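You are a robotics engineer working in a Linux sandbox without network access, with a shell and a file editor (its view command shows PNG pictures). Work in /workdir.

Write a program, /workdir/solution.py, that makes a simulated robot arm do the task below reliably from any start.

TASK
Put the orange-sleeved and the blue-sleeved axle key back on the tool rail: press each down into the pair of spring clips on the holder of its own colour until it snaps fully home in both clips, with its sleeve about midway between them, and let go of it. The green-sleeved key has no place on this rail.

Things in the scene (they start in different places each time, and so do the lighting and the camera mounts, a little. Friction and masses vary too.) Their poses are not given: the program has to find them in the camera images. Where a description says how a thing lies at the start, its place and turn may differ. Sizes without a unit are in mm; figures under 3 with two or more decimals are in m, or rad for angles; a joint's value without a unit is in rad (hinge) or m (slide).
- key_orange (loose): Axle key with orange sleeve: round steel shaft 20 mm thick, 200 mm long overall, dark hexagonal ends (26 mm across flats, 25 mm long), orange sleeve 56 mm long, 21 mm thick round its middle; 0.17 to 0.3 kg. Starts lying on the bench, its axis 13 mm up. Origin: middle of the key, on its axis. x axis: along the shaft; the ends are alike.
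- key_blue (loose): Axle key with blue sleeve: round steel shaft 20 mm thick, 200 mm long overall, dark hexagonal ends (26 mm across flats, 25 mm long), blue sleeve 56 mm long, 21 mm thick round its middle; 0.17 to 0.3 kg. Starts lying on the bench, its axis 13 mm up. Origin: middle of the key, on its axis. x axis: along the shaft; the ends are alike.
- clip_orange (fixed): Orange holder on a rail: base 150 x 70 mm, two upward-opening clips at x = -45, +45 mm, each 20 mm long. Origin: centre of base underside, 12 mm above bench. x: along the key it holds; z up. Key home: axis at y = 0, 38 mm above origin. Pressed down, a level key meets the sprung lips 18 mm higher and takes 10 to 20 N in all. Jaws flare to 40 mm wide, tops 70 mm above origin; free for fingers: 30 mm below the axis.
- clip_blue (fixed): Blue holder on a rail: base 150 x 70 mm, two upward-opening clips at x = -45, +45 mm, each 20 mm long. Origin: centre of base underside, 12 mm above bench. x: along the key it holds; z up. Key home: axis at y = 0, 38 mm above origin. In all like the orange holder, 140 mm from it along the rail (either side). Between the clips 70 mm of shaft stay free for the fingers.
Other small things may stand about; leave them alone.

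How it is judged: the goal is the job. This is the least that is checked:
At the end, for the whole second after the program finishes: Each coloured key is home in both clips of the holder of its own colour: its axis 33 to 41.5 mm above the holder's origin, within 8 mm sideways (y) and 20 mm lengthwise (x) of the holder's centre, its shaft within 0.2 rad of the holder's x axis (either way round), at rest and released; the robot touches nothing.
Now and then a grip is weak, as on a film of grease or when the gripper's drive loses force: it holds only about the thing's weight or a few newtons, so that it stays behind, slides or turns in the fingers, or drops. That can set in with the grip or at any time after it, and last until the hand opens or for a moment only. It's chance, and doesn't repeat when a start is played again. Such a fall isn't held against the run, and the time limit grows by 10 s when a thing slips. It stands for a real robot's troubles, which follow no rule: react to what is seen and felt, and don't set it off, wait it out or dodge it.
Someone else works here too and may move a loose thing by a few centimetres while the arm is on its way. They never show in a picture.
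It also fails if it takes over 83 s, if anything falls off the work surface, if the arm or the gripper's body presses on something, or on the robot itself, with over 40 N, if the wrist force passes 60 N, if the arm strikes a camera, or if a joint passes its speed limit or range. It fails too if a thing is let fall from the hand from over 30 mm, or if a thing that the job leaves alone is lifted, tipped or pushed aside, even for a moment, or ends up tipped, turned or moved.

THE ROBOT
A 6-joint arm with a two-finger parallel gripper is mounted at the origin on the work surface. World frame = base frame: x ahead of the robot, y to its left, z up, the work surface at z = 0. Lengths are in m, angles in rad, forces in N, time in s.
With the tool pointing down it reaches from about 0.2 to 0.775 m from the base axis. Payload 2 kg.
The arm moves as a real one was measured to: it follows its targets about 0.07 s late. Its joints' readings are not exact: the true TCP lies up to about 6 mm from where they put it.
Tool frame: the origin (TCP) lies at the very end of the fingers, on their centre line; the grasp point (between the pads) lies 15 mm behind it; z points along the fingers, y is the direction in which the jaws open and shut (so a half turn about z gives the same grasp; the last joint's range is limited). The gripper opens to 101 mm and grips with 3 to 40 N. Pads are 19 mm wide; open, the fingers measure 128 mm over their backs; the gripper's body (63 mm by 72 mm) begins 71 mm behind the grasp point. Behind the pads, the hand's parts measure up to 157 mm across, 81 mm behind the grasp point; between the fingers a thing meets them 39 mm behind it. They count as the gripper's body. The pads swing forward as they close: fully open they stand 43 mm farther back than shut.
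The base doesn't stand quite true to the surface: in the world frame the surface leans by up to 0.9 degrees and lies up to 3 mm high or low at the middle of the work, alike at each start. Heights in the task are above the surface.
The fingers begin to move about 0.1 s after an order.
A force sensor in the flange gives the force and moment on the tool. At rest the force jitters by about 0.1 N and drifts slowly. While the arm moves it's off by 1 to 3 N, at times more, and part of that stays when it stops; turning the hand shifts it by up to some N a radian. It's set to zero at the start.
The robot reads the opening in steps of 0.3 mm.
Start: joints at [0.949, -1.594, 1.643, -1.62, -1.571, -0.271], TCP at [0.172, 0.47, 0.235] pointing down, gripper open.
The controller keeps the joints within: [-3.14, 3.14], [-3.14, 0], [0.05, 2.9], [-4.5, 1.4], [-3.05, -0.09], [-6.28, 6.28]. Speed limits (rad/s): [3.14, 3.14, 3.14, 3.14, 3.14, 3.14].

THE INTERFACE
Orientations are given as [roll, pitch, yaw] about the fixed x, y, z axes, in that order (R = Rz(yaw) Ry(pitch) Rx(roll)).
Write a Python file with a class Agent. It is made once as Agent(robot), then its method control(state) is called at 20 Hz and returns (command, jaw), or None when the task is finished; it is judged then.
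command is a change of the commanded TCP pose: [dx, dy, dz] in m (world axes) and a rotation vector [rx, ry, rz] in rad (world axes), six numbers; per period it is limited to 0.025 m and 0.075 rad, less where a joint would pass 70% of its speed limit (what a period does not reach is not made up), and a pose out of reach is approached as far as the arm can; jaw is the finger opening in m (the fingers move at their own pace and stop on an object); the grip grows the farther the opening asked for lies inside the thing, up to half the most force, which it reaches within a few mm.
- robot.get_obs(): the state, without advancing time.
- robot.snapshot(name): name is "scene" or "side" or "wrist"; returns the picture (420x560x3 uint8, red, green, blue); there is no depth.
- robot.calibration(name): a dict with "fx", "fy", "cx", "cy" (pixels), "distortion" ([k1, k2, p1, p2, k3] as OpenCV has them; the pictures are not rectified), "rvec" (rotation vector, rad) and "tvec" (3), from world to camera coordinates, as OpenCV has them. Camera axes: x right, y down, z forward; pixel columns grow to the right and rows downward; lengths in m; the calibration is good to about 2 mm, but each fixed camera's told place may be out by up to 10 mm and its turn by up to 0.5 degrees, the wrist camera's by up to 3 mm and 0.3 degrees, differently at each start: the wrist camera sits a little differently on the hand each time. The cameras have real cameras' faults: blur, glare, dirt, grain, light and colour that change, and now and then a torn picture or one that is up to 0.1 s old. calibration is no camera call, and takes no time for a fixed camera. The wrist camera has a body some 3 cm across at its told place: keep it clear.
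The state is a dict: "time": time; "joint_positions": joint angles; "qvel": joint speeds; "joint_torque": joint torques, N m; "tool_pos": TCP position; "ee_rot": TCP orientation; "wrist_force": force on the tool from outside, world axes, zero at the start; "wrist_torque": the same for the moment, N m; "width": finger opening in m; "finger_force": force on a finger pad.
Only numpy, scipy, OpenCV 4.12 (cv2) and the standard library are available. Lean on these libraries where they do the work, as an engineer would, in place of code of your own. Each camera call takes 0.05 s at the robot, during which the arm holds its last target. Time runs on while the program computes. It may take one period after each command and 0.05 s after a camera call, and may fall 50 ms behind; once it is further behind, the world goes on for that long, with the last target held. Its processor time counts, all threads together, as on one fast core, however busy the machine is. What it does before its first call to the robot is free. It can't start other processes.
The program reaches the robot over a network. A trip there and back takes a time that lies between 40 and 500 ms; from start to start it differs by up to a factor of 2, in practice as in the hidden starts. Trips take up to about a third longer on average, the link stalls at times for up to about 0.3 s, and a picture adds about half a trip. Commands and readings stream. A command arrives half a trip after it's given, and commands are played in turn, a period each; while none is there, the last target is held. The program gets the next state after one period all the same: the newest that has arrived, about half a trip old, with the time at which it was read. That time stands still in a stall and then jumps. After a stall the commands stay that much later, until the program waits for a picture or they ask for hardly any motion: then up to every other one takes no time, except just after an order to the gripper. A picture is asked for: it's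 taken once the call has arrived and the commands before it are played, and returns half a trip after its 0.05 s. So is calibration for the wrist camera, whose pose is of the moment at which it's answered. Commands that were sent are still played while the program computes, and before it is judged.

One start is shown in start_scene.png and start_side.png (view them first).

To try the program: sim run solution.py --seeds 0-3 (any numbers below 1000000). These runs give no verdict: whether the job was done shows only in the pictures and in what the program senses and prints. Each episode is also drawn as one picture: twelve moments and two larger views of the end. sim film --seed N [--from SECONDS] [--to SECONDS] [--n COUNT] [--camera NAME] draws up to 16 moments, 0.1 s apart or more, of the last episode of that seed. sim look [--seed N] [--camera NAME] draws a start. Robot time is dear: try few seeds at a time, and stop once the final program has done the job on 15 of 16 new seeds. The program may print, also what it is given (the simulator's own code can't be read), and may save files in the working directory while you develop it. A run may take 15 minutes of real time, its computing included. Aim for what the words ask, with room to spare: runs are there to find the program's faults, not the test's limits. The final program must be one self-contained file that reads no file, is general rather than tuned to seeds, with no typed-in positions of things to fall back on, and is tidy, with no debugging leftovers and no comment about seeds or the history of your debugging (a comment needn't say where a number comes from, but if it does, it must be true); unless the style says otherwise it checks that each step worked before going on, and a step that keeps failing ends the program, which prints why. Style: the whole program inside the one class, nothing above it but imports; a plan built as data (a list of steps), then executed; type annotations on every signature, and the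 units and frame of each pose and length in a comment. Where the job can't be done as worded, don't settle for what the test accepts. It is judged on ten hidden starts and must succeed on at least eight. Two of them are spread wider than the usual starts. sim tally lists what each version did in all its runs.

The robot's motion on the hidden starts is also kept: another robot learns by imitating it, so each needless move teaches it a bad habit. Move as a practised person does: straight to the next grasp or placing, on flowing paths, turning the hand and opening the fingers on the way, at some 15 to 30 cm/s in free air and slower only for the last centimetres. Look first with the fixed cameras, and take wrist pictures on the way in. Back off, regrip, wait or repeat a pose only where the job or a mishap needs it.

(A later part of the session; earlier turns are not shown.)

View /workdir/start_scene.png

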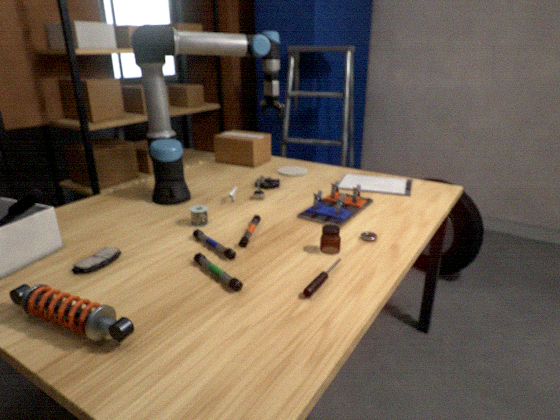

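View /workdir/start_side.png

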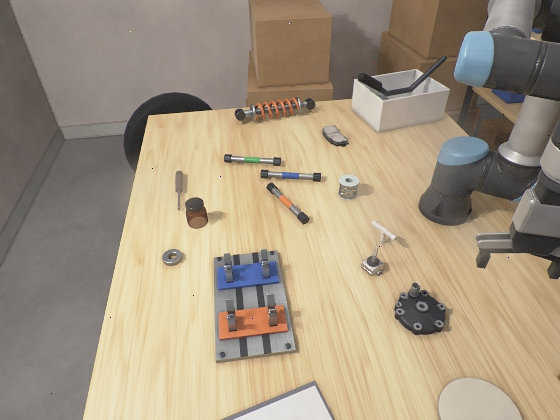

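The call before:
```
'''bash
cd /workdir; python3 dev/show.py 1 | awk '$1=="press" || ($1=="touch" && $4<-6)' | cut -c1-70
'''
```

View /workdir/pics/t.png

```text
touch 8.04 -7.3 -6.2 [0.5 0.4 0.3] 23.9 0.0
touch 8.14 -8.1 -7.0 [0.4 0.3 0.6] 23.9 0.0
touch 8.24 -8.9 -7.8 [0.1 0.  0.8] 23.9 0.0
touch 8.34 -9.7 -8.6 [-0.2 -0.2  1.4] 23.9 0.0
touch 8.44 -10.5 -9.4 [-2.2  0.6  7. ] 23.9 3.1
touch 8.54 -10.9 -9.6 [-12.8   4.4  30.1] 23.9 14.7
touch 8.63 -10.9 -9.7 [-19.5   6.1  43.1] 23.9 21.4
touch 8.74 -10.9 -9.7 [-19.    5.8  41.2] 23.9 20.3
touch 8.82 -10.7 -9.7 [-18.9   5.8  40.9] 23.9 20.2
touch 8.93 -9.5 -9.7 [-17.6   5.2  37.2] 23.9 18.4
touch 9.03 -7.2 -9.4 [-7.   1.1 12.9] 23.9 6.1
touch 9.14 -4.6 -8.2 [-0.1 -0.2  0.3] 23.9 0.0
press 14.18 66.8 67.7 [-0.1  0.   0.1] 18.8 17.8
press 14.28 65.6 67.0 [-0.  -0.3  0.1] 18.8 17.8
press 14.38 64.4 65.8 [ 0.2 -0.6  0.2] 18.8 17.8
press 14.47 63.2 64.7 [ 0.5 -0.9  0.2] 18.8 17.8
press 14.56 62.0 63.7 [ 0.1 -1.1  0. ] 18.8 17.8
press 14.68 60.8 62.3 [ 0.6 -0.6 -0.6] 18.8 17.8
press 14.78 59.6 61.1 [ 0.6 -0.6 -0.2] 18.8 17.8
press 14.88 58.4 60.0 [0.9 0.5 1.1] 18.8 18.0
press 14.97 57.2 59.1 [0.8 2.8 3.6] 18.8 18.2
press 15.07 56.0 58.5 [-2.  -0.3 13.6] 18.8 19.1
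press 15.18 54.8 57.8 [-1.5 -0.7 16.5] 18.8 19.4
press 15.28 53.6 56.9 [-0.9 -1.2 19.1] 18.8 19.7
press 15.37 52.4 56.0 [-0.2 -1.3 18. ] 18.8 19.6
press 15.47 51.2 54.4 [ 0.3 -1.  12.9] 18.8 19.1
press 15.57 50.0 52.8 [ 1.  -1.2  9.4] 18.8 18.7
press 15.68 48.8 51.2 [ 1.9 -0.1  6.7] 18.8 18.5
press 15.78 47.6 49.8 [1.6 0.7 3.9] 18.8 18.2
press 15.88 46.4 48.3 [0.9 0.8 1.7] 18.8 18.0
press 15.97 45.2 47.0 [ 1.1  1.5 -0.6] 18.8 17.8
press 16.07 44.0 45.4 [ 1.   1.3 -2.6] 18.5 18.0
press 16.18 42.8 44.0 [ 0.8  1.3 -4.8] 18.5 18.2
press 16.27 41.6 42.6 [ 0.9  1.2 -5.8] 18.5 18.4
press 16.38 40.4 41.4 [ 0.2  2.  -5.6] 18.5 18.4
press 16.4 39.2 41.1 [ 0.2  3.  -4.5] 18.5 18.6
press 16.57 38.0 40.6 [-5.5  0.3 10.1] 18.5 20.0
press 16.67 36.8 40.3 [-9.9 -1.3 22.2] 18.5 21.3
press 16.77 35.6 40.1 [-13.   -2.8  33.1] 18.5 22.4
press 16.87 35.6 39.9 [-15.3  -3.9  44.2] 18.5 23.5
press 16.97 35.6 39.6 [-16.3  -5.7  51.1] 18.5 24.2
touch 27.63 -8.8 -6.4 [-0.2  0.4  0.4] 23.9 0.0
touch 27.73 -9.6 -7.3 [-0.2  0.1  0.2] 23.9 0.0
touch 27.83 -10.4 -8.1 [-0.7  0.3  0.2] 23.9 0.0
touch 27.93 -11.2 -8.9 [-0.9 -0.1  0.5] 23.9 0.0
touch 28.03 -12.0 -9.7 [-0.6  0.1  1. ] 23.9 0.0
touch 28.13 -12.8 -10.4 [-0.5  0.4  0.7] 23.9 0.0
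touch 28.23 -13.6 -11.3 [-0.5 -0.   0.1] 23.9 0.0
touch 28.33 -14.4 -12.0 [-0.1  0.1  0.6] 23.9 0.0
touch 28.42 -15.2 -12.7 [-0.3  0.2  0.9] 23.9 0.0
touch 28.42 -16.0 -12.7 [-0.3  0.2  0.9] 23.9 0.0
touch 28.42 -16.8 -12.7 [-0.3  0.2  0.9] 23.9 0.0
touch 28.73 -17.2 -13.4 [-10.4  10.8  28. ] 23.9 13.9
touch 28.83 -17.2 -13.5 [-13.9  14.2  36.8] 23.9 18.3
touch 28.93 -17.2 -13.6 [-18.1  18.2  47.3] 24.2 23.4
touch 29.02 -16.9 -13.7 [-20.8  20.8  53.3] 24.2 26.4
touch 29.13 -15.4 -13.7 [-20.5  20.   51.8] 24.2 25.6
touch 29.23 -12.5 -13.6 [-17.   16.5  41.4] 24.2 20.6
touch 29.33 -9.1 -13.1 [-6.6  6.2 14.7] 23.9 7.1
touch 29.43 -6.3 -11.9 [ 0.3 -0.1  0. ] 23.9 0.0
touch 29.53 -4.7 -8.9 [-0.6  0.9 -0.9] 23.9 0.0
touch 29.63 -4.4 -6.2 [-0.2  0.  -1.3] 23.9 0.0
press 35.62 67.7 68.7 [-0.1  0.  -0. ] 18.8 17.8
press 35.72 66.5 68.0 [-0.3  0.4  0.2] 18.8 17.8
press 35.81 65.3 66.9 [-0.3  0.5  0.2] 18.8 17.8
press 35.91 64.1 65.6 [-0.5 -0.1  0.5] 18.8 17.8
press 36.02 62.9 64.3 [-0.3  0.1  1.2] 18.8 17.8
press 36.12 61.7 63.2 [0.1 0.3 0.9] 18.8 17.8
press 36.22 60.5 62.0 [0.5 0.5 0.8] 18.8 17.8
press 36.32 59.3 60.8 [0.3 0.8 0.2] 18.8 17.8
press 36.42 58.1 59.6 [-0.4  0.9 -0. ] 18.8 17.8
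press 36.52 56.9 58.4 [0.2 1.  0.2] 18.8 17.8
press 36.61 55.7 57.5 [-1.7  0.1  6.9] 18.8 18.4
press 36.72 54.5 56.9 [-2.8 -0.1 14.2] 18.8 19.1
press 36.82 53.3 56.1 [-1.6 -0.4 17.7] 18.8 19.4
press 36.92 52.1 55.2 [-0.5 -0.  19.4] 18.8 19.6
press 37.02 50.9 54.0 [ 1.1 -0.1 15.3] 18.8 19.2
press 37.11 49.7 52.6 [ 0.5 -0.6 12. ] 18.8 18.9
press 37.21 48.5 51.1 [ 0.7 -0.7  9.2] 18.8 18.6
press 37.32 47.3 49.5 [ 0.4 -0.6  6.5] 18.8 18.4
press 37.42 46.1 48.1 [ 0.9 -0.1  4.1] 18.8 18.1
press 37.52 44.9 46.6 [ 0.6 -0.1  1.7] 18.8 17.9
press 37.62 43.7 45.3 [ 0.5  0.  -0.9] 18.8 17.8
press 37.72 42.5 43.9 [-0.2  0.3 -2.4] 18.5 18.0
press 37.82 41.3 42.5 [-0.1  1.  -4.2] 18.5 18.2
press 37.92 40.1 41.2 [-0.   0.9 -5. ] 18.5 18.3
press 38.02 38.9 40.0 [-0.4  1.3 -5. ] 18.5 18.4
press 38.12 37.7 39.2 [-8.  -0.5 12.1] 18.5 20.1
press 38.2 36.5 39.0 [-10.5  -1.1  23.8] 18.5 21.2
press 38.32 35.9 38.7 [-13.8  -1.2  39.2] 18.5 22.8
press 38.42 35.9 38.5 [-16.5  -2.9  48. ] 18.5 23.7
press 38.51 35.9 38.5 [-16.2  -2.9  46.3] 18.5 23.5
```

```text
start side [0.1718 0.4695 0.235  1.22  ]
    match [ 0.6091  0.3138  0.02    3.3154  0.     -0.    ] 0.57 0.97 0.03
key0 wrist [ 0.6228 -0.1849  0.1    -1.4728]
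    match [ 0.6236 -0.1831  0.0063  1.6845 -0.0054  0.    ] 0.6 1.0 0.026
open0 wrist [ 0.6235 -0.1832  0.0025 -1.4535]
    match [ 0.6234 -0.1833  0.0059 -1.4533  0.0196 -0.0002] 0.39 1.0 0.018
   inhand [ 0.0001 -0.0001  0.0034]
grip0 wrist [ 0.6238 -0.1833  0.0029 -1.4535]
    match [ 0.625  -0.183   0.0058 -1.4508  0.0247  0.0005] 0.4 1.0 0.017
   inhand [-0.0002  0.0013  0.003 ]
held0 wrist [0.609  0.311  0.1047 0.1753]
    match [ 0.6087  0.3123  0.1119  0.1764  0.0122 -0.0001] 0.42 1.0 0.016
   inhand [0.     0.0014 0.0072]
    match [ 0.6047  0.3161  0.0168  3.3421  0.0036 -0.0092] 0.57 0.86 0.022
pressed0 wrist [0.6069 0.3157 0.0395 0.1969]
    match [ 0.6063  0.3168  0.0472  0.2021  0.004  -0.0016] 0.38 1.0 0.018
   inhand [-0.0004  0.0012  0.0077]
released0 wrist [0.605  0.3164 0.0359 0.1976]
after0 wrist [0.605  0.3164 0.11   0.1975]
    match [ 0.6053  0.3163  0.0165  3.3374  0.0051 -0.0083] 0.66 0.82 0.02
    match [ 0.6064  0.3169  0.048   3.338   0.004  -0.0083] 0.5 1.0 0.026
   seat (array([-0.0013, -0.0003,  0.0014]), 'home')
key1 wrist [ 0.5726  0.0077  0.1    -0.3312]
    match [ 0.5707  0.0115  0.0092  2.837   0.0009 -0.    ] 0.61 1.0 0.025
open1 wrist [ 0.5705  0.0114  0.0046 -0.3011]
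    match [ 0.5706  0.0109  0.0076 -0.298   0.0015 -0.    ] 0.4 1.0 0.018
   inhand [ 0.0002 -0.0004  0.003 ]
grip1 wrist [ 0.5708  0.0113  0.005  -0.3011]
    match [ 0.5712  0.0127  0.0077 -0.3013  0.0027  0.0001] 0.4 1.0 0.017
   inhand [-0.      0.0015  0.0027]
held1 wrist [0.6334 0.1731 0.1047 0.1753]
    match [0.6332 0.1747 0.1112 0.1754 0.0058 0.0001] 0.41 1.0 0.017
   inhand [0.0001 0.0016 0.0065]
    match [ 0.6298  0.1799  0.0227  3.3369  0.0015 -0.0055] 0.42 0.75 0.023
pressed1 wrist [0.6316 0.1785 0.039  0.196 ]
    match [ 0.6312  0.18    0.0461  0.1968  0.0066 -0.0032] 0.39 1.0 0.017
   inhand [-0.      0.0015  0.0071]
released1 wrist [0.6296 0.1796 0.0355 0.1968]
after1 wrist [0.6296 0.1796 0.11   0.1968]
    match [ 0.6295  0.1797  0.0198  3.3353  0.0015 -0.0186] 0.51 0.76 0.019
    match [ 0.6312  0.1796  0.0466  3.3402  0.0009 -0.0186] 0.47 1.0 0.025
   seat (array([-0.0017,  0.0005, -0.0031]), 'home')
end wrist [0.6296 0.1796 0.16   0.1968]
    match [ 0.6023  0.3169  0.0227  3.3378 -0.0023 -0.0151] 0.46 0.92 0.02
    match [ 0.6035  0.3157  0.0473  3.3331  0.0013 -0.0151] 0.43 0.83 0.025
   seat (array([-0.0009,  0.0015, -0.0053]), 'home')
    match [ 0.6296  0.1796  0.0209  3.3382 -0.005  -0.0143] 0.4 0.92 0.018
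    match [ 0.6312  0.1796  0.0471  3.339   0.0083 -0.0143] 0.58 1.0 0.024
   seat (array([-0.0016,  0.0003, -0.0038]), 'home')
end side [0.6296 0.1796 0.16   0.1968]
end scene [0.6296 0.1796 0.16   0.1968]
start side [0.1718 0.4695 0.235  1.22  ]
    match [ 0.5362  0.3586  0.02    2.9484 -0.     -0.    ] 0.56 0.99 0.026
key0 wrist [ 0.4594 -0.0414  0.1    -0.7406]
    match [ 0.456  -0.0511  0.0074  2.4209 -0.0016  0.    ] 0.54 1.0 0.025
open0 wrist [ 0.4558 -0.0511  0.003  -0.7176]
    match [ 0.4552 -0.0518  0.0063 -0.7136  0.0209 -0.0001] 0.4 1.0 0.017
   inhand [-0.     -0.0009  0.0033]
grip0 wrist [ 0.4561 -0.0511  0.0033 -0.7176]
    match [ 0.4553 -0.0519  0.0068 -0.7189  0.0149  0.0002] 0.4 1.0 0.017
   inhand [-0.0002 -0.0011  0.0034]
held0 wrist [ 0.5356  0.3556  0.1047 -0.1935]
    match [ 0.535   0.3542  0.1116 -0.1906  0.0243 -0.0003] 0.41 0.95 0.017
   inhand [-0.0003 -0.0015  0.0069]
    match [ 0.5333  0.3511  0.0154  2.9657 -0.001  -0.0059] 0.5 0.91 0.018
pressed0 wrist [ 0.5343  0.3522  0.0395 -0.1731]
    match [ 0.5337  0.3511  0.0472 -0.1745  0.0128  0.0036] 0.39 0.95 0.018
   inhand [-0.0004 -0.0011  0.0077]
released0 wrist [ 0.5331  0.3512  0.0356 -0.1735]
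after0 wrist [ 0.5331  0.3512  0.1101 -0.1736]
    match [ 0.5333  0.3508  0.0161  2.9655 -0.0015 -0.0113] 0.63 0.91 0.019
    match [ 0.5334  0.3514  0.0476  2.9689 -0.0211 -0.0113] 0.49 0.96 0.025
   seat (array([-0.    , -0.0007,  0.0015]), 'home')
key1 wrist [ 0.5411 -0.3908  0.1    -1.4376]
    match [ 0.5386 -0.4129  0.0042  1.7154 -0.0026  0.    ] 0.63 1.0 0.025
open1 wrist [ 0.5385 -0.4129 -0.0005 -1.4232]
    match [ 0.5379 -0.4134  0.0027 -1.4227 -0.001  -0.0002] 0.41 1.0 0.017
   inhand [ 0.0004 -0.0006  0.0032]
grip1 wrist [ 0.5387 -0.4131 -0.0001 -1.4232]
    match [ 0.5374 -0.4135  0.0031 -1.4234  0.0047  0.0004] 0.42 0.95 0.017
   inhand [ 0.0002 -0.0013  0.0032]
held1 wrist [ 0.5087  0.2183  0.1048 -0.1934]
    match [ 0.5086  0.2169  0.1115 -0.1907  0.0051 -0.0002] 0.42 0.95 0.017
   inhand [ 0.0001 -0.0014  0.0067]
    match [0.5064 0.2154 0.0199 2.9659 0.0031 0.0005] 0.42 0.96 0.018
pressed1 wrist [ 0.5071  0.2153  0.0385 -0.1771]
    match [ 0.5069  0.2142  0.0461 -0.1769 -0.0039  0.0014] 0.41 0.95 0.017
   inhand [ 0.     -0.0011  0.0075]
released1 wrist [ 0.506   0.215   0.0359 -0.1774]
after1 wrist [ 0.506   0.2151  0.11   -0.1773]
    match [ 0.5059  0.2151  0.0177  2.9625  0.0061 -0.0144] 0.53 0.81 0.019
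    match [ 0.5068  0.2144  0.046   2.9654  0.0083 -0.0144] 0.53 1.0 0.026
   seat (array([-0.0011,  0.0006, -0.0017]), 'home')
end wrist [ 0.506   0.2151  0.16   -0.1774]
    match [ 0.5308  0.3528  0.0201  2.9654 -0.0007 -0.0147] 0.46 0.87 0.019
    match [ 0.5303  0.3519  0.047   2.9737 -0.0212 -0.0147] 0.43 0.83 0.026
   seat (array([ 0.0003,  0.001 , -0.003 ]), 'home')
    match [ 0.5064  0.215   0.0175  2.965  -0.0004 -0.0174] 0.45 0.87 0.018
    match [ 0.5067  0.2148  0.0453  2.9663 -0.0024 -0.0174] 0.6 1.0 0.026
   seat (array([-0.0004,  0.0001, -0.0022]), 'home')
end side [ 0.506   0.215   0.16   -0.1774]
end scene [ 0.506   0.2151  0.16   -0.1774]
```

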